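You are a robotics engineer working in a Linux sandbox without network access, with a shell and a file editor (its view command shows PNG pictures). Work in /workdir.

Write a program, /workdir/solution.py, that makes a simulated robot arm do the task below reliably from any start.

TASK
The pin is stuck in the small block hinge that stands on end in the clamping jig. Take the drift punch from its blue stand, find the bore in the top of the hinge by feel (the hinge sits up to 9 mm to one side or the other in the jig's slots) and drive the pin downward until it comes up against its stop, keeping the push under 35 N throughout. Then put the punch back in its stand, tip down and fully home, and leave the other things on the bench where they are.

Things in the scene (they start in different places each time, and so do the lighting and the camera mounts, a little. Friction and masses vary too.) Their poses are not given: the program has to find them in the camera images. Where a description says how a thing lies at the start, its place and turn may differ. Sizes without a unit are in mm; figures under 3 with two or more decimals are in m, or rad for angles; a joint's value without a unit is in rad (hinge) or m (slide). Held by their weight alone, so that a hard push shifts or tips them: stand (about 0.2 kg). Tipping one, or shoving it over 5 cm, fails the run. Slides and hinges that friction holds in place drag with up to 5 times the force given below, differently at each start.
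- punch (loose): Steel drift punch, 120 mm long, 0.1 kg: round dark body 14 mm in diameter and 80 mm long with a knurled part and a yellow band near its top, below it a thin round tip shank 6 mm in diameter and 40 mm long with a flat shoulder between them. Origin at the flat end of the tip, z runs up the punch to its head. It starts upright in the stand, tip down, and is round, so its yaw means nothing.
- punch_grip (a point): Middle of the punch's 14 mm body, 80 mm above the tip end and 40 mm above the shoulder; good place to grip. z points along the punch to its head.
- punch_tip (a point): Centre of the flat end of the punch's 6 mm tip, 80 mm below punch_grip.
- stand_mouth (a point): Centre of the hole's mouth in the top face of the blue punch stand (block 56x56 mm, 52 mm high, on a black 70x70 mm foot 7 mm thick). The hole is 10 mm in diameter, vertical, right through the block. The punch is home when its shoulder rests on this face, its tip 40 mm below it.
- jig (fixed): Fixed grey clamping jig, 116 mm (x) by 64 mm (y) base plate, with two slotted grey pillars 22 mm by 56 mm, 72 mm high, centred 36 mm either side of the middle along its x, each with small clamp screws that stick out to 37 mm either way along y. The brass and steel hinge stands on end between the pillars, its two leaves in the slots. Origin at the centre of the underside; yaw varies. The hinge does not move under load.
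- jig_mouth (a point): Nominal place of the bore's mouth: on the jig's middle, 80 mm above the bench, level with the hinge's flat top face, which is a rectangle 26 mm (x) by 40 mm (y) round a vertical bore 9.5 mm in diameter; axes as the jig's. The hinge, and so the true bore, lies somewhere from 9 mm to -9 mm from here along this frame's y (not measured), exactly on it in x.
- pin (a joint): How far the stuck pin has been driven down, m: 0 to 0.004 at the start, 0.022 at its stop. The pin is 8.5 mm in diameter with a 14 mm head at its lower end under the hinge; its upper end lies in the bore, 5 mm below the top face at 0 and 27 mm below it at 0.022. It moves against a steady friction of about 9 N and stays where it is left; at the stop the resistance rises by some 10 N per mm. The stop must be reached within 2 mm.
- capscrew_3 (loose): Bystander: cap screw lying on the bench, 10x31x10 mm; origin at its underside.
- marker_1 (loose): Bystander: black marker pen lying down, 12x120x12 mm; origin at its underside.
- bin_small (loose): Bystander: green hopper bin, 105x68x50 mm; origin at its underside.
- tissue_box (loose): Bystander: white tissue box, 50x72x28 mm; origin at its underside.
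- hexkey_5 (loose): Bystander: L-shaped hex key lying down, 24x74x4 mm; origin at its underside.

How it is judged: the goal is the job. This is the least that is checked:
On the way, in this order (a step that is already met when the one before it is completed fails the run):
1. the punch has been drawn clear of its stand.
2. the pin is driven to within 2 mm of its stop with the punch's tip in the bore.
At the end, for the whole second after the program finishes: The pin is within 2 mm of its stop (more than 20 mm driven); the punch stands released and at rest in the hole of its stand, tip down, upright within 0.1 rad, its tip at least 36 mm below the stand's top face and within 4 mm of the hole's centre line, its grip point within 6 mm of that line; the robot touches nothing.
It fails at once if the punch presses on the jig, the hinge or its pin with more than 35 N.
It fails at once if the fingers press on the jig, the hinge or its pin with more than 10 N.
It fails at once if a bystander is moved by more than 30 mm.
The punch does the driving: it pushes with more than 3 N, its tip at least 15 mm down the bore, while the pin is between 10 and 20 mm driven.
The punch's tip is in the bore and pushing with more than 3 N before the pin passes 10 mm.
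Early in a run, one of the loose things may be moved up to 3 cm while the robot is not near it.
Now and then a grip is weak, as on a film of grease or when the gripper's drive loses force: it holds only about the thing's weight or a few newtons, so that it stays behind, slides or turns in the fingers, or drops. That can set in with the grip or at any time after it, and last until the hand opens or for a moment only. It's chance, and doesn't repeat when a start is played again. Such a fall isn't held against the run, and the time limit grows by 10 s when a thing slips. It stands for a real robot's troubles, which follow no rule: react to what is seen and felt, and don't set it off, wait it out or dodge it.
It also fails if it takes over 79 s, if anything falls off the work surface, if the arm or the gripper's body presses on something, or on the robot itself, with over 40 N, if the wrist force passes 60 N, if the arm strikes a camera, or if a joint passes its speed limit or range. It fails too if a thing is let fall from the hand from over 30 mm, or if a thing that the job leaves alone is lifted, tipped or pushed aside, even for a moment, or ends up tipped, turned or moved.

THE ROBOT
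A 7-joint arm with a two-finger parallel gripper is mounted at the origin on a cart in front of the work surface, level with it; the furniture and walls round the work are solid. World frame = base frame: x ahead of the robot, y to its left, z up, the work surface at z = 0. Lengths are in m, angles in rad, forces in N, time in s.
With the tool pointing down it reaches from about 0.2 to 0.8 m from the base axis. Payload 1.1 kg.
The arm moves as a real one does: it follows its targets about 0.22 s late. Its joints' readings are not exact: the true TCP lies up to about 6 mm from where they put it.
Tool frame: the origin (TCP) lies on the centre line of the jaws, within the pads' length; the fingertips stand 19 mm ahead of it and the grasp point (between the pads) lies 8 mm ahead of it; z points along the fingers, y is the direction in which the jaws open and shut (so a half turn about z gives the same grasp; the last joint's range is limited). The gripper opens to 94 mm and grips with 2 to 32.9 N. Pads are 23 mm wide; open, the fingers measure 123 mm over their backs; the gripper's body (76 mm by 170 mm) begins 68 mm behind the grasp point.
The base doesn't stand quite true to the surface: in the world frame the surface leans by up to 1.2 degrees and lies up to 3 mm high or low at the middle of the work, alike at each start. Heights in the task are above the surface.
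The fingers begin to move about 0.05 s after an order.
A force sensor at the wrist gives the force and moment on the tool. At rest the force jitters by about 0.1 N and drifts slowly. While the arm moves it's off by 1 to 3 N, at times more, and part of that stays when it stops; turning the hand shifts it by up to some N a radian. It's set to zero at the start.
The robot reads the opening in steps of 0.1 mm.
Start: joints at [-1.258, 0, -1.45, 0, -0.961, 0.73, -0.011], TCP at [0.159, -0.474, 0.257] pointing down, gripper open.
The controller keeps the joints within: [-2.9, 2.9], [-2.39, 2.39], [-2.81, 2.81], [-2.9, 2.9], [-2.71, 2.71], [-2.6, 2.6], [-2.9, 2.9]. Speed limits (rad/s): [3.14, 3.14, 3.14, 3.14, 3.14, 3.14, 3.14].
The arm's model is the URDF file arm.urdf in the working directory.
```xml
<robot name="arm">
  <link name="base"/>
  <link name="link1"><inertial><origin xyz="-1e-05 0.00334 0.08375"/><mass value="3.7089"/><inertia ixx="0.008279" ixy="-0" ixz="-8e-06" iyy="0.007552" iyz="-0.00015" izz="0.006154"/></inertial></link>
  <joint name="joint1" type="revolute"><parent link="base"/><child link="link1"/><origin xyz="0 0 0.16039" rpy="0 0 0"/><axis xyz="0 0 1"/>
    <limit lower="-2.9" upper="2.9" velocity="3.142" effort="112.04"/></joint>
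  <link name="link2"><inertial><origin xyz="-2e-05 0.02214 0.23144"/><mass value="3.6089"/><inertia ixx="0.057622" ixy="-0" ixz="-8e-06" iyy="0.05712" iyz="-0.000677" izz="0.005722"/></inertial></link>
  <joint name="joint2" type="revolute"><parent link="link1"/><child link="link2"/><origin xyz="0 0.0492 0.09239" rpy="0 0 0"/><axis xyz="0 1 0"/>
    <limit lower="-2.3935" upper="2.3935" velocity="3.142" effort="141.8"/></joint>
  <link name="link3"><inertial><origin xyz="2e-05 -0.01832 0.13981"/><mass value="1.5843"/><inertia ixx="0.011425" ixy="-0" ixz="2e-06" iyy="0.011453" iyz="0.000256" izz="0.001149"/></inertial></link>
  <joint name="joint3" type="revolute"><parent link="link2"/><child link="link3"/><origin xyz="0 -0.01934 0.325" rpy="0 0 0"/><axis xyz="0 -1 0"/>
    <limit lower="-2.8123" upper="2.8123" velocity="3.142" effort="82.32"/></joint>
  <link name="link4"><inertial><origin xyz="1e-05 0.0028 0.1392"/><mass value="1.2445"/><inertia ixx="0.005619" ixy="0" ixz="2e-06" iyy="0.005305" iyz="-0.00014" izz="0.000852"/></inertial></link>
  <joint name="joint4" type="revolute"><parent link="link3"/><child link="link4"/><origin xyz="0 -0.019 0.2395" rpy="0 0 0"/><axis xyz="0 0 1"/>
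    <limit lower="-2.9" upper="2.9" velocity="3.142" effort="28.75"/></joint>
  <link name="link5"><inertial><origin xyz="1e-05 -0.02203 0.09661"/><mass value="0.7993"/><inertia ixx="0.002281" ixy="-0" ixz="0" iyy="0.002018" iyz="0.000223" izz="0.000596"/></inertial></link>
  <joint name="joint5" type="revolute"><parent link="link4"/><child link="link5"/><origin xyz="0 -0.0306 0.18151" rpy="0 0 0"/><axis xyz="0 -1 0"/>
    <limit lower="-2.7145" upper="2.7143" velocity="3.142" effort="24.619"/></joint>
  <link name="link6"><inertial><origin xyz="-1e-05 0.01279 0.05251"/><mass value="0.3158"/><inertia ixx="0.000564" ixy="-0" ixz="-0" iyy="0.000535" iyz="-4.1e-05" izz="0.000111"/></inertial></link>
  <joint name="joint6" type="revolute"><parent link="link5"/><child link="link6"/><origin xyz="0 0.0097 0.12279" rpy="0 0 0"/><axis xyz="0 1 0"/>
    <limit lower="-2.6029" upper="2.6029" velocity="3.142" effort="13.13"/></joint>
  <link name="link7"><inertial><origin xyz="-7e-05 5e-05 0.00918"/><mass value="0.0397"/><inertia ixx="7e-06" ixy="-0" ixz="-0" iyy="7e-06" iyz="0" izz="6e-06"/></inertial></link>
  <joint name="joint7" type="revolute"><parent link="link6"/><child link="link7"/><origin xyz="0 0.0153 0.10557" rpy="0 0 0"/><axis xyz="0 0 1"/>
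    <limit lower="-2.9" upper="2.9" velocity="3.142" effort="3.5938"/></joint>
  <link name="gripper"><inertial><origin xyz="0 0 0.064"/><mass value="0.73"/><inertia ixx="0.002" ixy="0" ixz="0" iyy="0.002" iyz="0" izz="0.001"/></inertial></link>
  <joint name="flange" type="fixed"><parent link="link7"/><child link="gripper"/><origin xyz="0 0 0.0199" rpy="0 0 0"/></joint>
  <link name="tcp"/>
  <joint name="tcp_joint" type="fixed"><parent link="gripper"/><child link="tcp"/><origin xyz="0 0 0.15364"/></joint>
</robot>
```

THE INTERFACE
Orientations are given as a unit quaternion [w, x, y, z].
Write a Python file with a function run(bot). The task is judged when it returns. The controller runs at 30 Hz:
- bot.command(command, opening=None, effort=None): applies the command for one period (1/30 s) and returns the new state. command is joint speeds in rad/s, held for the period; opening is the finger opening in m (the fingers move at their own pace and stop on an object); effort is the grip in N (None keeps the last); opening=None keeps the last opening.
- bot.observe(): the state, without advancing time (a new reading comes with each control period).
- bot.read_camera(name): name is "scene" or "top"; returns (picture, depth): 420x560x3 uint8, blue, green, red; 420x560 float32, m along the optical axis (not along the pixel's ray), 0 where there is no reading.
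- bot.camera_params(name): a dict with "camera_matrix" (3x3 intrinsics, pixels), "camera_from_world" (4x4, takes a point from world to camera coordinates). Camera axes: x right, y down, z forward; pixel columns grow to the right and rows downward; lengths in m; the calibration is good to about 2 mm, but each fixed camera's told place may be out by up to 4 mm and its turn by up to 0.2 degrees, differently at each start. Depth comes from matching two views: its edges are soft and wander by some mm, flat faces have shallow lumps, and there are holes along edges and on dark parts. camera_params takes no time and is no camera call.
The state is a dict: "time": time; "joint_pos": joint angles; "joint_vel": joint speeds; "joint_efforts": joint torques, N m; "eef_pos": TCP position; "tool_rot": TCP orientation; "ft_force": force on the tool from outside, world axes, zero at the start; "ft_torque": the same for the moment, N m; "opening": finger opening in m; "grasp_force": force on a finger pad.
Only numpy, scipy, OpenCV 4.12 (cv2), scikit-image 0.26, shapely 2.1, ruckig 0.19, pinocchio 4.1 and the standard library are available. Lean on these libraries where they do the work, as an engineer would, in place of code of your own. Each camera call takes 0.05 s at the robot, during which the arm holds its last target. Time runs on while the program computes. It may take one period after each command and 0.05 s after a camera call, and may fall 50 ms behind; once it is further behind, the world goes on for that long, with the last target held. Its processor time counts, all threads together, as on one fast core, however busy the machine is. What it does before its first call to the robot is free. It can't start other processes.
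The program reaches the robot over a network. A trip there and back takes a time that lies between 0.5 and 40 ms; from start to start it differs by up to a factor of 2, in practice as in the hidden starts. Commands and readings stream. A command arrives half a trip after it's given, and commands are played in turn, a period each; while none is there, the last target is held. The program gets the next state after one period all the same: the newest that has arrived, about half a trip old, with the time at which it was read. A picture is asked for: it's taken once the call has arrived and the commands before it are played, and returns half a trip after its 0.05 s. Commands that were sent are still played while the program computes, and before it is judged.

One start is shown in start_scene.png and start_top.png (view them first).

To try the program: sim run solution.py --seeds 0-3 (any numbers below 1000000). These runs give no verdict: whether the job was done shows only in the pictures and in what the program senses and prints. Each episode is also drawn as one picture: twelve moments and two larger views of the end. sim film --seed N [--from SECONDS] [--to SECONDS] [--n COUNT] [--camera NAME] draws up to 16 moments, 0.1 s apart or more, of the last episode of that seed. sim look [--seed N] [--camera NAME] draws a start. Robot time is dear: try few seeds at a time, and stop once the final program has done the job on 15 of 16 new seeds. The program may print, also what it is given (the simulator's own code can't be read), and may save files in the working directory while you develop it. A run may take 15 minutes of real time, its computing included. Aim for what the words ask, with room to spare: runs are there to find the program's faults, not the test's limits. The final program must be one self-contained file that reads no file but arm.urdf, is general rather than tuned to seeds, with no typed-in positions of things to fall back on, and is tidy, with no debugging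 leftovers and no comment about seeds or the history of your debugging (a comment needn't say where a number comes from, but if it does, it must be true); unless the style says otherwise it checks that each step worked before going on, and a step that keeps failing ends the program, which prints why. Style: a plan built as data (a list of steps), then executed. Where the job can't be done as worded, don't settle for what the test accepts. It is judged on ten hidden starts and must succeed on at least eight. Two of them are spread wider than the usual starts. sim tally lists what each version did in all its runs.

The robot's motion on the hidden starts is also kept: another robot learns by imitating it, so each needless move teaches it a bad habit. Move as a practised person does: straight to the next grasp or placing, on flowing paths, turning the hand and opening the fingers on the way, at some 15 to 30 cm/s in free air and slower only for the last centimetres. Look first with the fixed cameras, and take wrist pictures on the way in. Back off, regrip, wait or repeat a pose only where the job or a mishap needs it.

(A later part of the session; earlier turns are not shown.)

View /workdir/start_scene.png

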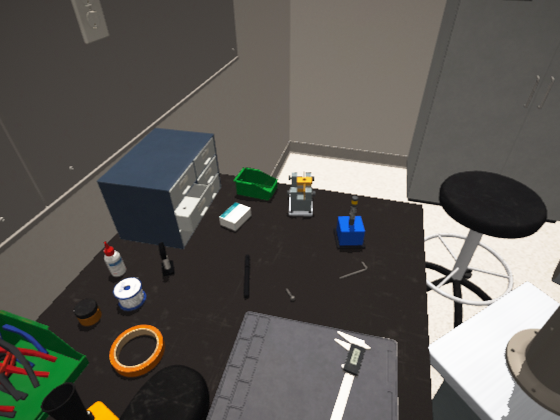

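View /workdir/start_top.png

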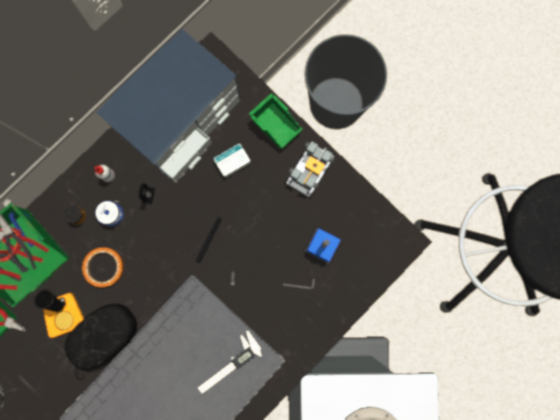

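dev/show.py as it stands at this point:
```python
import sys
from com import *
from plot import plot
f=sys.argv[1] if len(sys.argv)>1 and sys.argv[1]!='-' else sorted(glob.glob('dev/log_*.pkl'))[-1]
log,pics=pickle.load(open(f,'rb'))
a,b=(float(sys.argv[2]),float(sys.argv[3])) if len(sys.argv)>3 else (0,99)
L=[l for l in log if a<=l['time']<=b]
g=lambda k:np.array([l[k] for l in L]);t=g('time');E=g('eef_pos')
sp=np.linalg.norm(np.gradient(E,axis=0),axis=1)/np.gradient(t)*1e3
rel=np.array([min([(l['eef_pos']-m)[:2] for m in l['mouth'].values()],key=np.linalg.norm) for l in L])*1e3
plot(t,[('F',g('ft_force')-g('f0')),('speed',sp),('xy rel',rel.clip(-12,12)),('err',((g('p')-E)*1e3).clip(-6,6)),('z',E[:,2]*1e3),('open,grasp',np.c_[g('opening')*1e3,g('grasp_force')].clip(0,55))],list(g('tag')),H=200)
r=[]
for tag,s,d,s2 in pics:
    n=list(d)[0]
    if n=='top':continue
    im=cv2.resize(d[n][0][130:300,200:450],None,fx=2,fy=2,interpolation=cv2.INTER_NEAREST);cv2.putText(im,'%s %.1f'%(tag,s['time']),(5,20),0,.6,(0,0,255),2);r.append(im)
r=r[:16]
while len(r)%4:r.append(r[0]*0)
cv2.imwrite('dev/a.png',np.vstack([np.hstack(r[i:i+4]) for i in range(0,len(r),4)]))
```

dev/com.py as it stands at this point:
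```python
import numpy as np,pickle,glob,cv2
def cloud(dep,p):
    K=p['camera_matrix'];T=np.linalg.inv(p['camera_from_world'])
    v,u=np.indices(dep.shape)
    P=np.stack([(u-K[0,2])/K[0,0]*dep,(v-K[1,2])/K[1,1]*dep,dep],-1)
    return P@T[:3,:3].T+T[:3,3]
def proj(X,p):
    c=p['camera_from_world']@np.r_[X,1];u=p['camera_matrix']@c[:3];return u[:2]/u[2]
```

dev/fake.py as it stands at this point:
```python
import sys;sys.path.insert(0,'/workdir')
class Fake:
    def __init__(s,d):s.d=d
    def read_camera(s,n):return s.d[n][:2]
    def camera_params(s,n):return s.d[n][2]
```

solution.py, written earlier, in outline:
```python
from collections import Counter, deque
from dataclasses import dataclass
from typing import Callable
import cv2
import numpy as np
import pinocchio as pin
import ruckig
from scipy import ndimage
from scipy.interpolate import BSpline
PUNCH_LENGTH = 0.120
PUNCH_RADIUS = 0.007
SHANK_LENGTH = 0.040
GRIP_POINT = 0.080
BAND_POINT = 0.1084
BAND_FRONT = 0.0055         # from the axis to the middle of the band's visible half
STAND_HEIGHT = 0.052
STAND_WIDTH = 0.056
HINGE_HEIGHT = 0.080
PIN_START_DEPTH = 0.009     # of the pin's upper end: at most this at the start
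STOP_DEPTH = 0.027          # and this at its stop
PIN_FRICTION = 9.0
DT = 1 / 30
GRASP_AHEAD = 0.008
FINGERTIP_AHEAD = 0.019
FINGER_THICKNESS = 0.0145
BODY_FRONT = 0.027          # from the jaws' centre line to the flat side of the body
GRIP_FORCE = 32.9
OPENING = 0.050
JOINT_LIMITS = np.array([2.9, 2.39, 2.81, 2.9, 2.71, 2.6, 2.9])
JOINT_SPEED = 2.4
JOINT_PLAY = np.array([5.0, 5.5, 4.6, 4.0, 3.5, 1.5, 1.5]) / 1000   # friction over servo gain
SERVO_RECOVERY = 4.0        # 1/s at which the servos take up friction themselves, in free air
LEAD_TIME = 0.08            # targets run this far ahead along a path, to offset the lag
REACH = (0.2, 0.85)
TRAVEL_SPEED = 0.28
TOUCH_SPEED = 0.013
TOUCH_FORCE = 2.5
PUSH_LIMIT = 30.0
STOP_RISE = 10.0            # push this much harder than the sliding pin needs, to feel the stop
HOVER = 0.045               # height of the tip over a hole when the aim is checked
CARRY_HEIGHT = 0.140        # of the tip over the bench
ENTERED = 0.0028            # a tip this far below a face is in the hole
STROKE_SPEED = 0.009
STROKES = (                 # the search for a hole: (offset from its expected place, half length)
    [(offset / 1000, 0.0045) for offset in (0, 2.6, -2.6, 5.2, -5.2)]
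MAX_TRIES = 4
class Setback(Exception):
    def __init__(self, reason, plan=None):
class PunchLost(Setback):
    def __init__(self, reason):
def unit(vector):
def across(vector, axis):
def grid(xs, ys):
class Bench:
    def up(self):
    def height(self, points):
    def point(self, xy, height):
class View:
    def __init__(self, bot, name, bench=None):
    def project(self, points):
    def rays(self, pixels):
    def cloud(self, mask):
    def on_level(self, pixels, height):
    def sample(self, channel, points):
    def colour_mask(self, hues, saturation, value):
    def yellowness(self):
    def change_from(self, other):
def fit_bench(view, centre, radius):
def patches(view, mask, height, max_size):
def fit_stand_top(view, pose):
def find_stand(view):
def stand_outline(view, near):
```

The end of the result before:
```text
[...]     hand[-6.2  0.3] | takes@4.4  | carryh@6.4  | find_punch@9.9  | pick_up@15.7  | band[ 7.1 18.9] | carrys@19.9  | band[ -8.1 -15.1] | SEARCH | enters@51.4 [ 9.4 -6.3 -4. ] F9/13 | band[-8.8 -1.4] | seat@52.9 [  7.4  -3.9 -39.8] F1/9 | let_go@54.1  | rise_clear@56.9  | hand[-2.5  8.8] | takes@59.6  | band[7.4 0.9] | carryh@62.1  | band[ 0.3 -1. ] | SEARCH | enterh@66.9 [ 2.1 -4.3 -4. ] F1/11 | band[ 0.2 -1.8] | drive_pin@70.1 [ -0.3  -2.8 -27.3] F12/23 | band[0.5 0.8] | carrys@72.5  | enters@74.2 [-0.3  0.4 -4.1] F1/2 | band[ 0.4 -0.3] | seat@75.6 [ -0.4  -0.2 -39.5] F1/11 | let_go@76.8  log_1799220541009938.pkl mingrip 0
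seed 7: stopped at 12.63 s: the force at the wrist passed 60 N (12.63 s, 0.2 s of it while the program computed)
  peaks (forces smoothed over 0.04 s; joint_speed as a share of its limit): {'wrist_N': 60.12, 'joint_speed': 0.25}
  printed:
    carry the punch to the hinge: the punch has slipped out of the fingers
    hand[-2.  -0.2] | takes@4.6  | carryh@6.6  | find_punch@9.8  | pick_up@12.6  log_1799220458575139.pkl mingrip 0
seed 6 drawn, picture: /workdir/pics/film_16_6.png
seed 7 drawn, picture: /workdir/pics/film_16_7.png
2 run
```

```bash
cd /workdir; python dev/show.py dev/log_1799220458575139.pkl 6 13; cp dev/p.png dev/p7.png; python dev/show.py dev/log_1799220541009938.pkl 9 56; cat > dev/v14.py <<'E'
from com import *
import sys
log,pics=pickle.load(open(sys.argv[1],'rb'));r=[]
for tag,s,d,_ in pics:
    if 'scene' in d and float(sys.argv[2])<s['time']<float(sys.argv[3]):
        im,dep,p=d['scene'];u,v=proj(s['eef_pos'],p).astype(int);im=cv2.copyMakeBorder(im,80,80,80,80,0)
        r.append(cv2.resize(im[v+30:v+150,u+45:u+115],None,fx=5,fy=5,interpolation=0));cv2.putText(r[-1],'%s %.1f'%(tag,s['time']),(5,20),0,.6,(0,0,255),2)
cv2.imwrite('dev/a.png',np.hstack(r[:6]))
E
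python dev/v14.py dev/log_1799220541009938.pkl 15 61
```

View /workdir/pics/film_16_7.png

View /workdir/dev/p7.png

View /workdir/dev/a.png

View /workdir/dev/p.png

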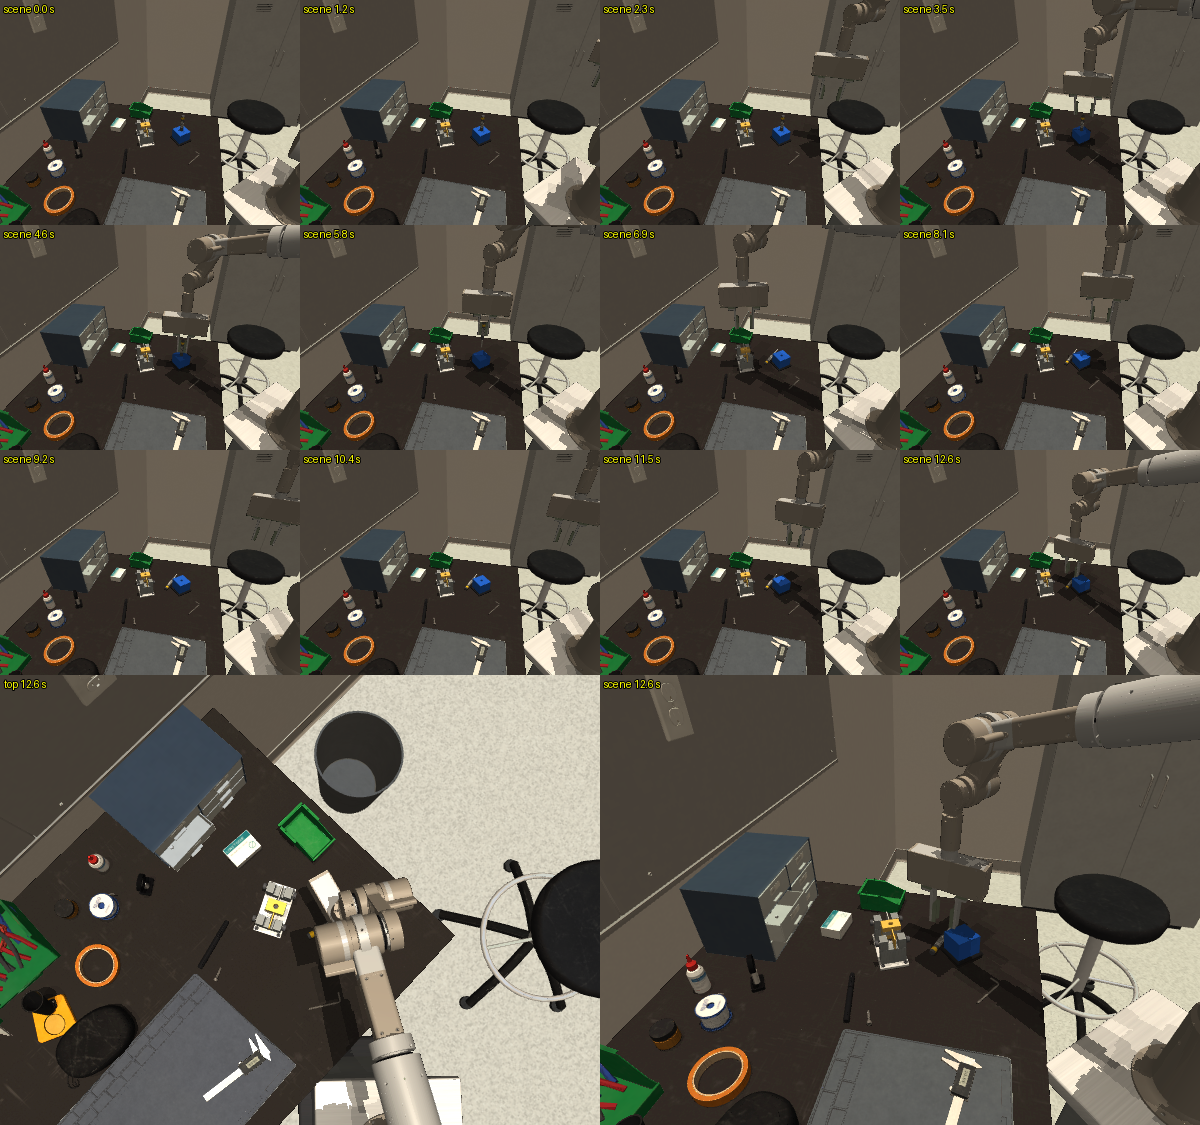

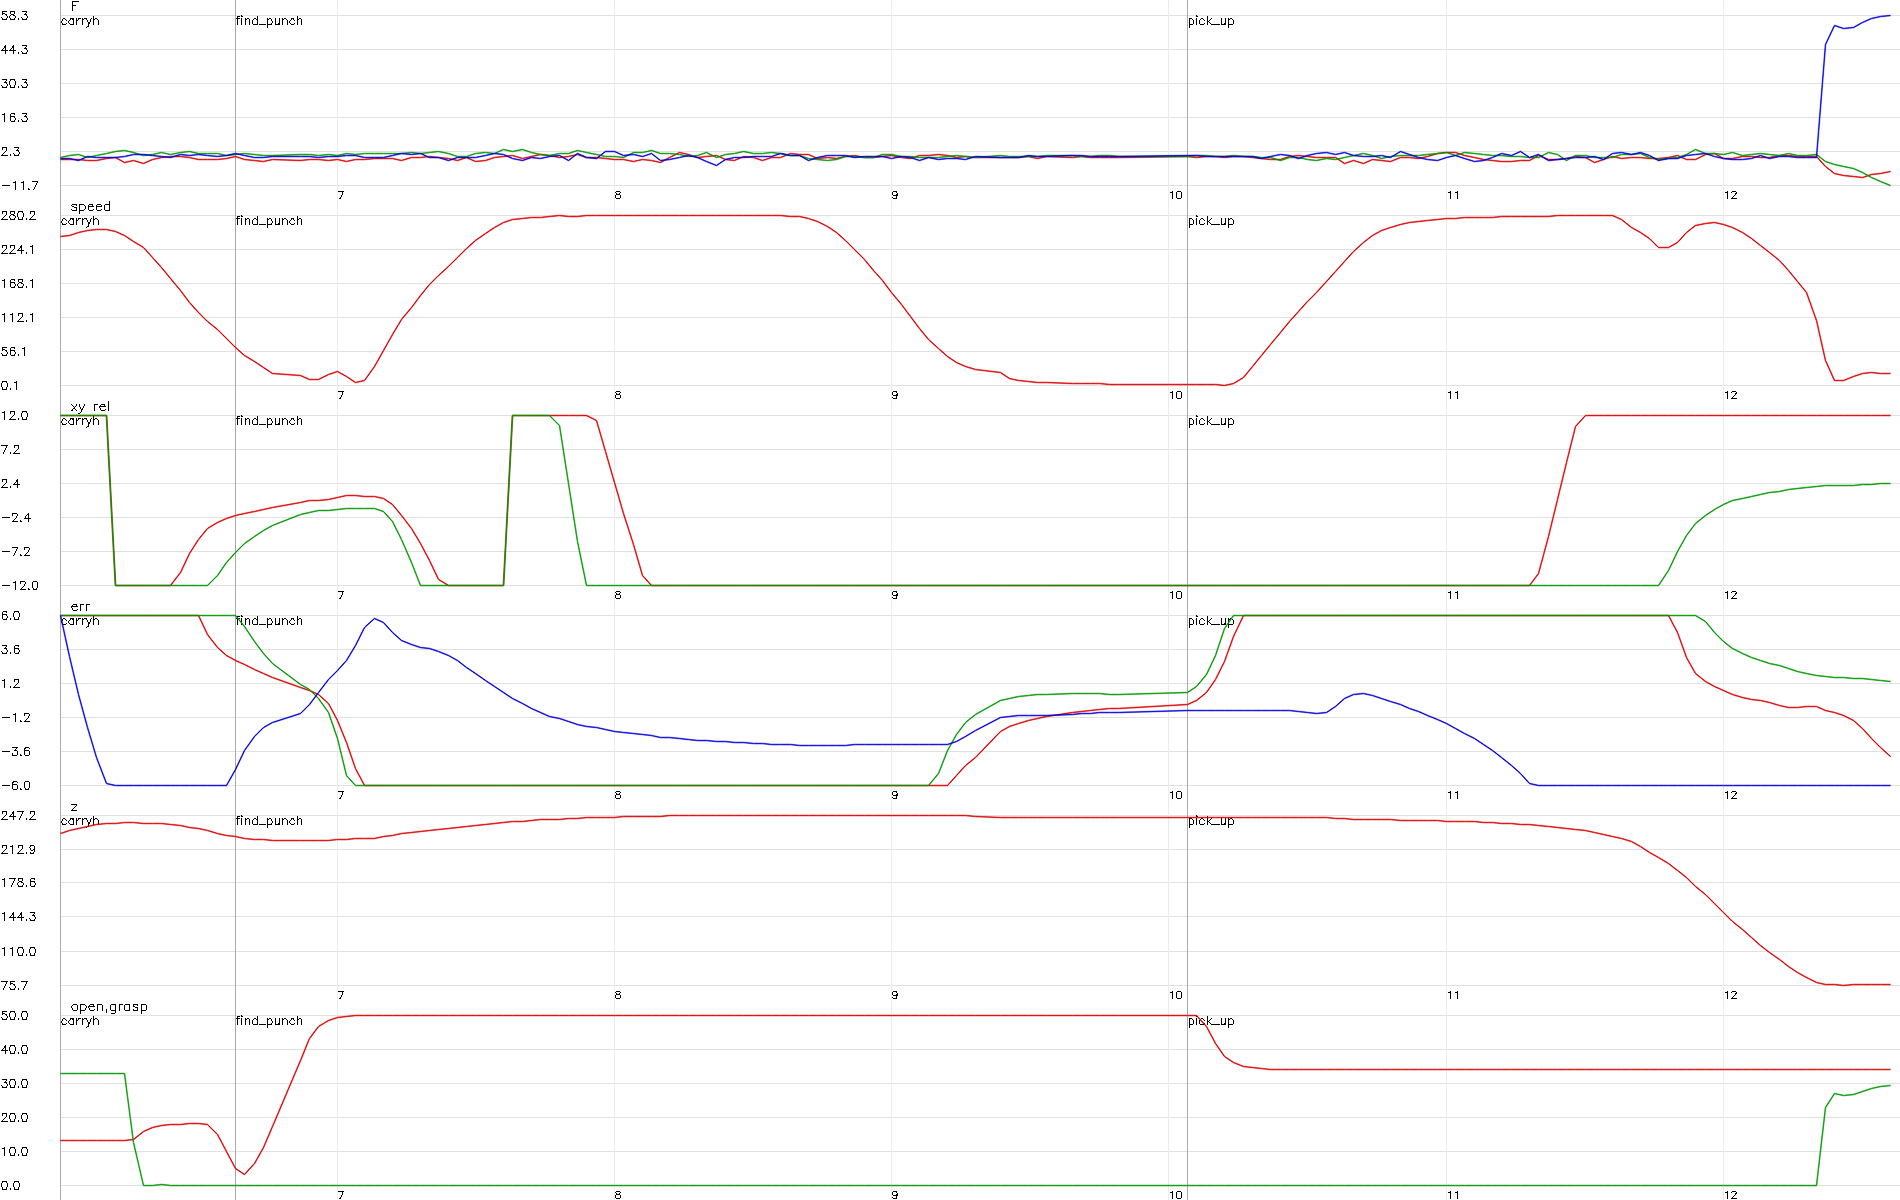

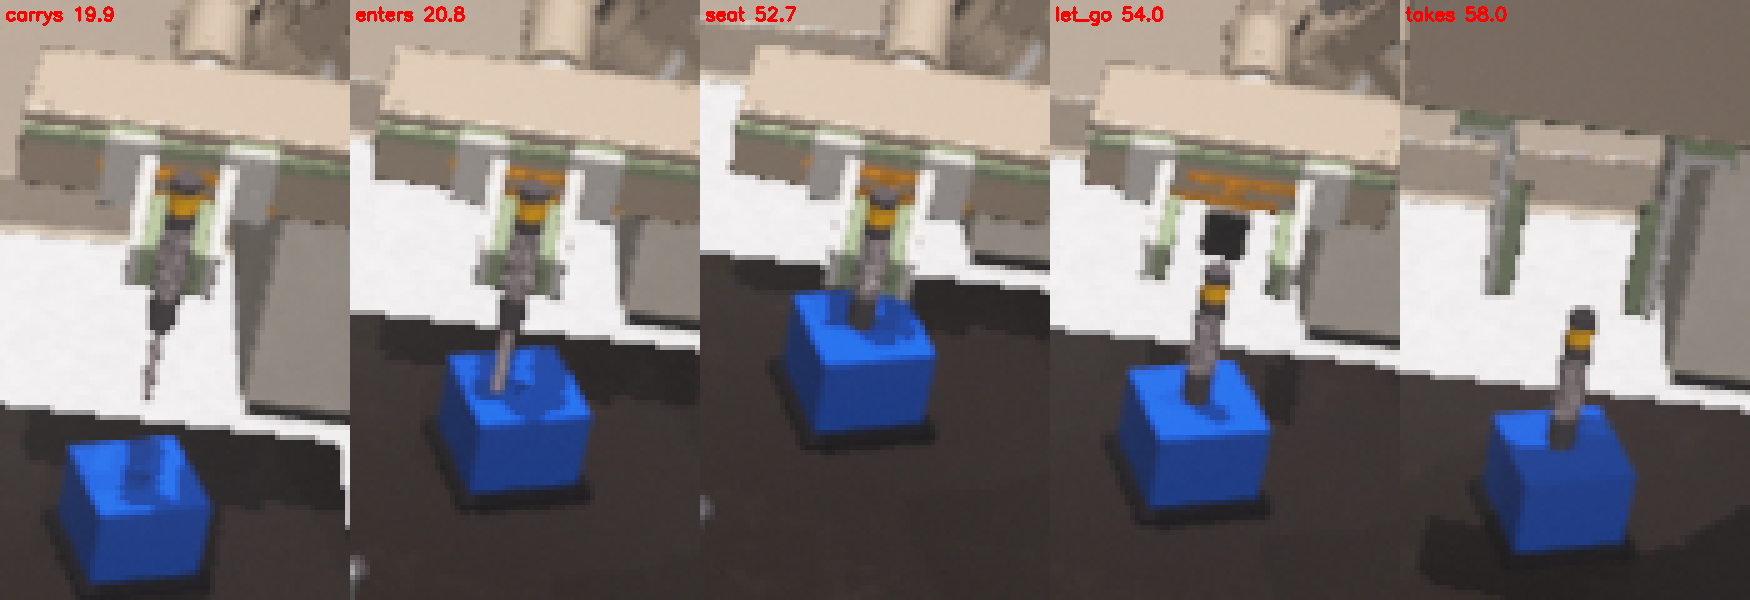

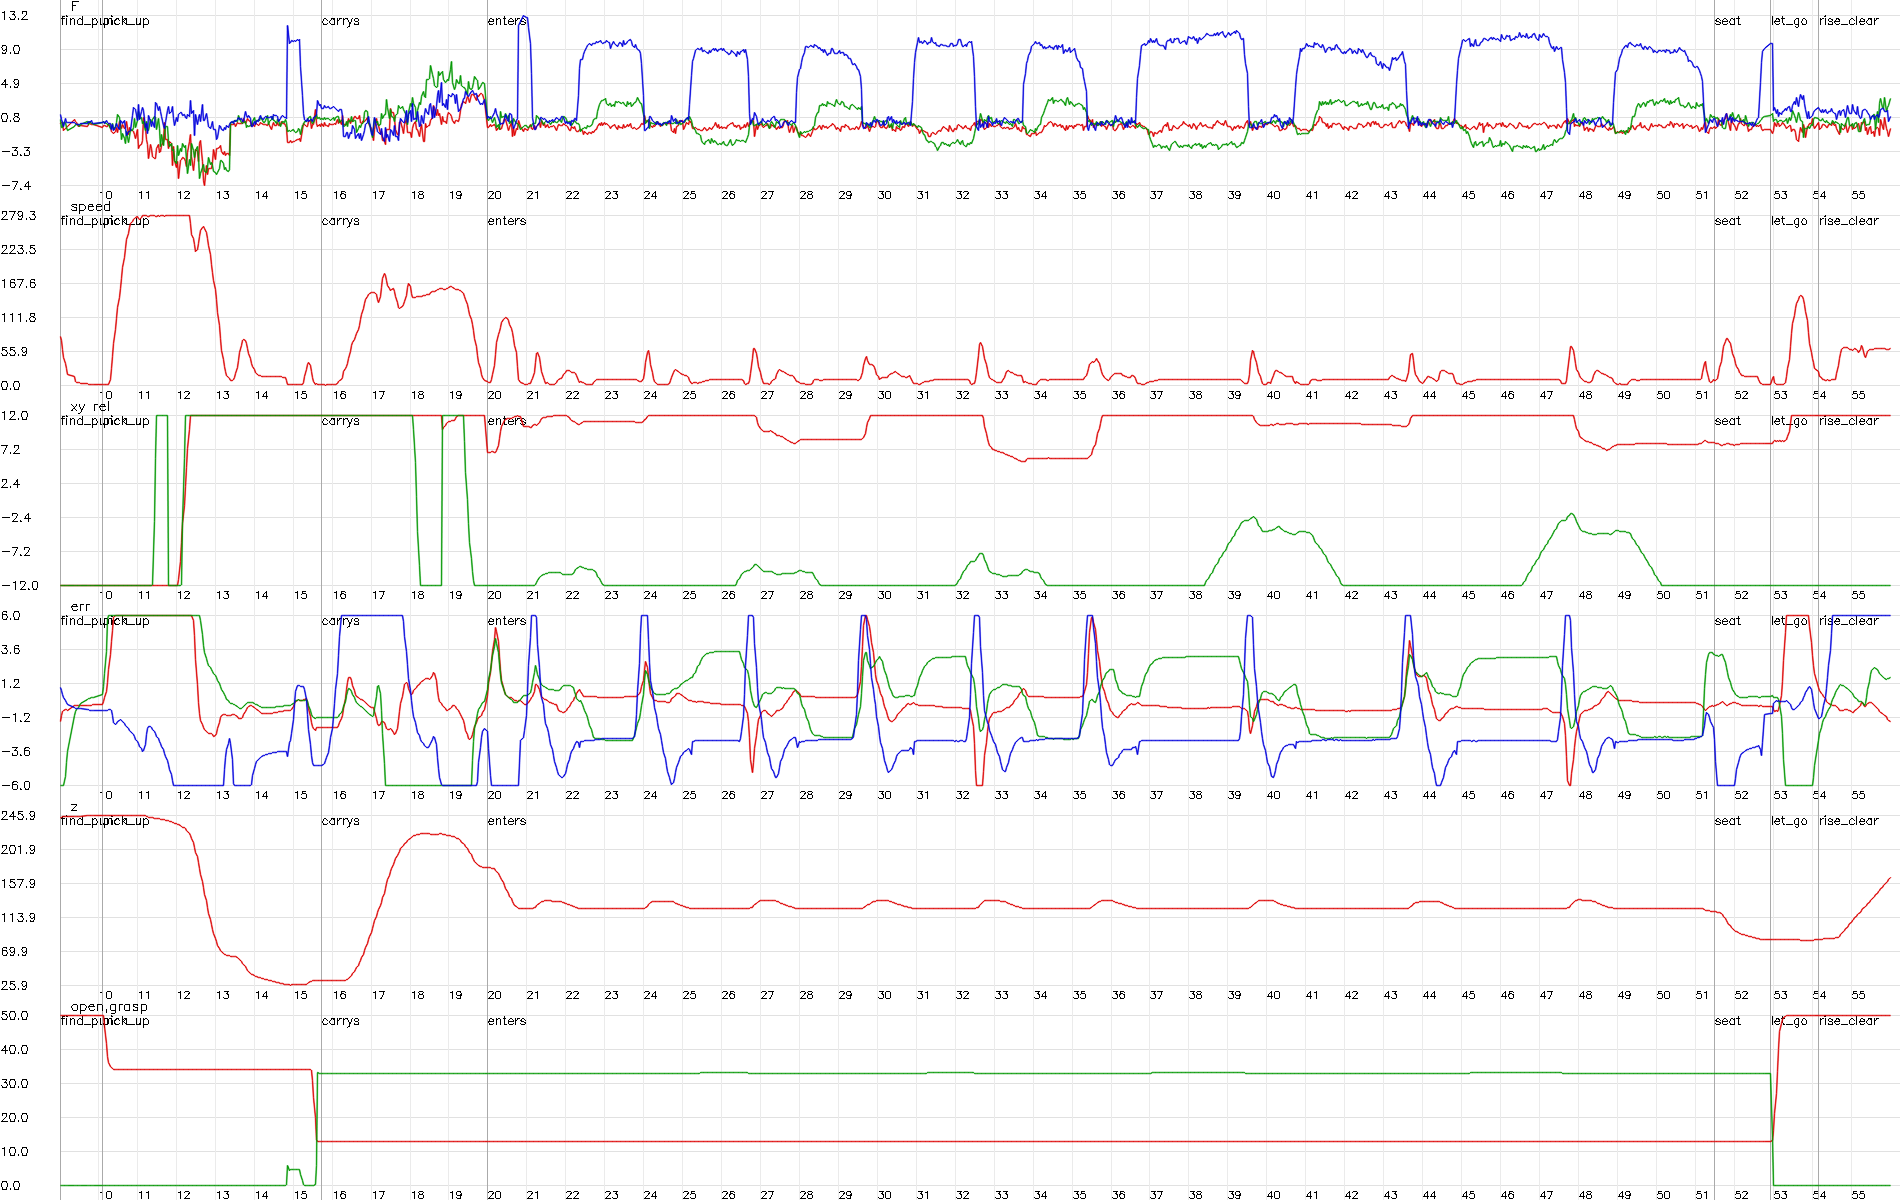

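```bash
cd /workdir; cat > dev/v15.py <<'E'
from com import *
from fake import *
from solution import *
np.set_printoptions(suppress=True,precision=2,linewidth=200)
log,pics=pickle.load(open('dev/log_1799220541009938.pkl','rb'))
p=[p for p in pics if p[0]=='carrys'][0];im,dep,pp=p[2]['scene'];u,v=proj(p[1]['eef_pos'],pp).astype(int)
w=im[v-19:v-3,u-5:u+9].astype(int);print(w[...,2]-(1.4*w[...,0]).astype(int));print((100*(w[...,1]-w[...,0])/np.maximum(w[...,2]-w[...,0],20)).astype(int))
# band hue over all logs
for f in sorted(glob.glob('dev/log_*.pkl')):
    log,pics=pickle.load(open(f,'rb'));r=[]
    for tag,s,d,_ in pics:
        if tag in('carryh','drive_pin','carrys','seat'):
            im,dep,pp=d['scene'];u,v=proj(s['eef_pos']+[0,0,.017],pp).astype(int);w=im[v-6:v+6,u-6:u+6].reshape(-1,3).astype(float)
            y=w[:,2]-1.4*w[:,0];k=y>.7*y.max();c=w[k].mean(0);r.append('%d/%.2f'%(y.max(),(c[1]-c[0])/(c[2]-c[0])))
    print(r)
log,pics=pickle.load(open('dev/log_1799220458575139.pkl','rb'));P=[p for p in pics if 'top' in p[2]]
e=View(Fake(P[0][2]),'top');b=fit_bench(e,np.array([.5,.15]),.3);v=View(Fake(P[-1][2]),'top',b);tip,ax=find_lying_punch(v,e);print(tip,ax,free_grip_point(v,tip,ax))
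F=frame(b.up,ax);g=tip+grid(np.arange(-.02,.14,.0004),np.arange(-.07,.07,.0004))@F[:,:2].T;uv=v.project(g).astype('f4')
a=cv2.remap(v.picture,uv[...,0],uv[...,1],1);_,X=v.cloud(np.ones(v.depth.shape,bool));h=b.height(X);L=(X-tip)@F;z=a*0
for l,hh in zip(L,h):
    if hh>.01 and abs(l[1])<.07 and -.02<l[0]<.14: cv2.circle(z,(int((l[0]+.02)/.0004),int((l[1]+.07)/.0004)),2,(0,255,0) if hh<.022 else (0,0,255),-1)
for y in(-.032,.032):
    for i in(a,z):i[int((y+.07)/.0004)]=255
cv2.imwrite('dev/a.png',np.hstack([a,z]))
E
python dev/v15.py
```

View /workdir/dev/a.png

```text
[[-75 -52 -20 -16 -19 -19 -19 -20 -20 -19 -20 -21 -19 -22]
 [-91 -71 -15 -14 -15 -15 -16 -14 -16 -15 -17 -17 -18 -19]
 [-82 -27  52  54  42  21  10  -2 -14 -13 -14 -16 -15 -15]
 [-66  28 128 123  71   9 -24 -27 -18  13  39  41  21   6]
 [-61  33  89  75  25 -25 -39 -41 -33 -21  28  87  87  32]
 [-63   2   6   2  -9 -28 -37 -38 -38 -38   5  69  92  14]
 [-69  -5 -13  -9  -9 -21 -25 -26 -27 -25 -10   7  13 -37]
 [-43  52  37  42  44  20  -3 -21 -23  17  16 -14 -15 -69]
 [-38 -16 -19  14  89  93  79  66  79 100  78  49  25 -70]
 [-41 -40 -29  21 106 124 130 132 135 115  26   1   4 -68]
 [-36 -39 -33  21 113 130 140 145 139  65 -13 -34 -34 -70]
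 [-39 -40 -37 -10  68 127 149 143 111  13 -31 -39 -46 -74]
 [-39 -39 -32 -21   2  34  43  39  22 -22 -38 -39 -57 -84]
 [-41 -40 -31 -21 -21 -21 -23 -22 -24 -32 -40 -39 -58 -84]
 [-40 -41 -32 -23 -21 -21 -23 -24 -26 -35 -40 -39 -75 -91]
 [-40 -38 -38 -35 -31 -31 -32 -30 -32 -38 -38 -35 -77 -92]]
[[ 25  40  65  80  85  85  80  85  95 100  95  95  90 100]
 [ 10  15  52  54  56  56  54  60  71  76  80  80  85  85]
 [ 25  50  53  51  52  52  52  50  50  52  54  54  59  65]
 [ 50  51  56  55  53  47  20  15  38  50  52  52  52  53]
 [ 50  52  54  53  45  10 -20 -25   0  25  45  54  53  51]
 [ 40  50  48  48  40 -10 -20 -20 -15 -20  43  53  54  52]
 [ 25  50  48  50  30  -5  -5 -10 -10 -10  40  50  50  48]
 [ 58  60  59  57  58  58  52   0  -5  55  57  45  43  10]
 [100 100 107  80  64  64  62  62  62  63  57  50  51  20]
 [133 142 128  80  64  66  67  67  67  67  79  88  82  40]
 [145 146 133  76  65  66  67  67  68  73 109 130 125  60]
 [144 142 147  93  61  66  67  68  65  82 128 146 131  50]
 [146 146 140  50  50  57  56  57  56 120 142 146 115  25]
 [148 148 145  20 -10 -10  -5  -5  10 140 148 146 110  20]
 [146 148 135  -5 -10  -5 -10 -10  50 136 148 146  60  10]
 [142 145  90  -5 -10  -5  -5 -10  75 139 140 148  45  10]]
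['203/0.70', '202/0.70', '200/0.70', '200/0.70']
['165/0.67', '164/0.67', '187/0.67', '194/0.67']
['140/0.68', '143/0.68', '139/0.68', '140/0.68']
['132/0.67', '146/0.68', '139/0.67', '127/0.66']
['140/0.69', '142/0.68']
[]
[]
[]
['148/0.67', '154/0.67', '145/0.67', '179/0.70', '148/0.67', '152/0.67']
[0.52 0.06 0.01] [-0.48  0.88  0.  ] 0.055
```

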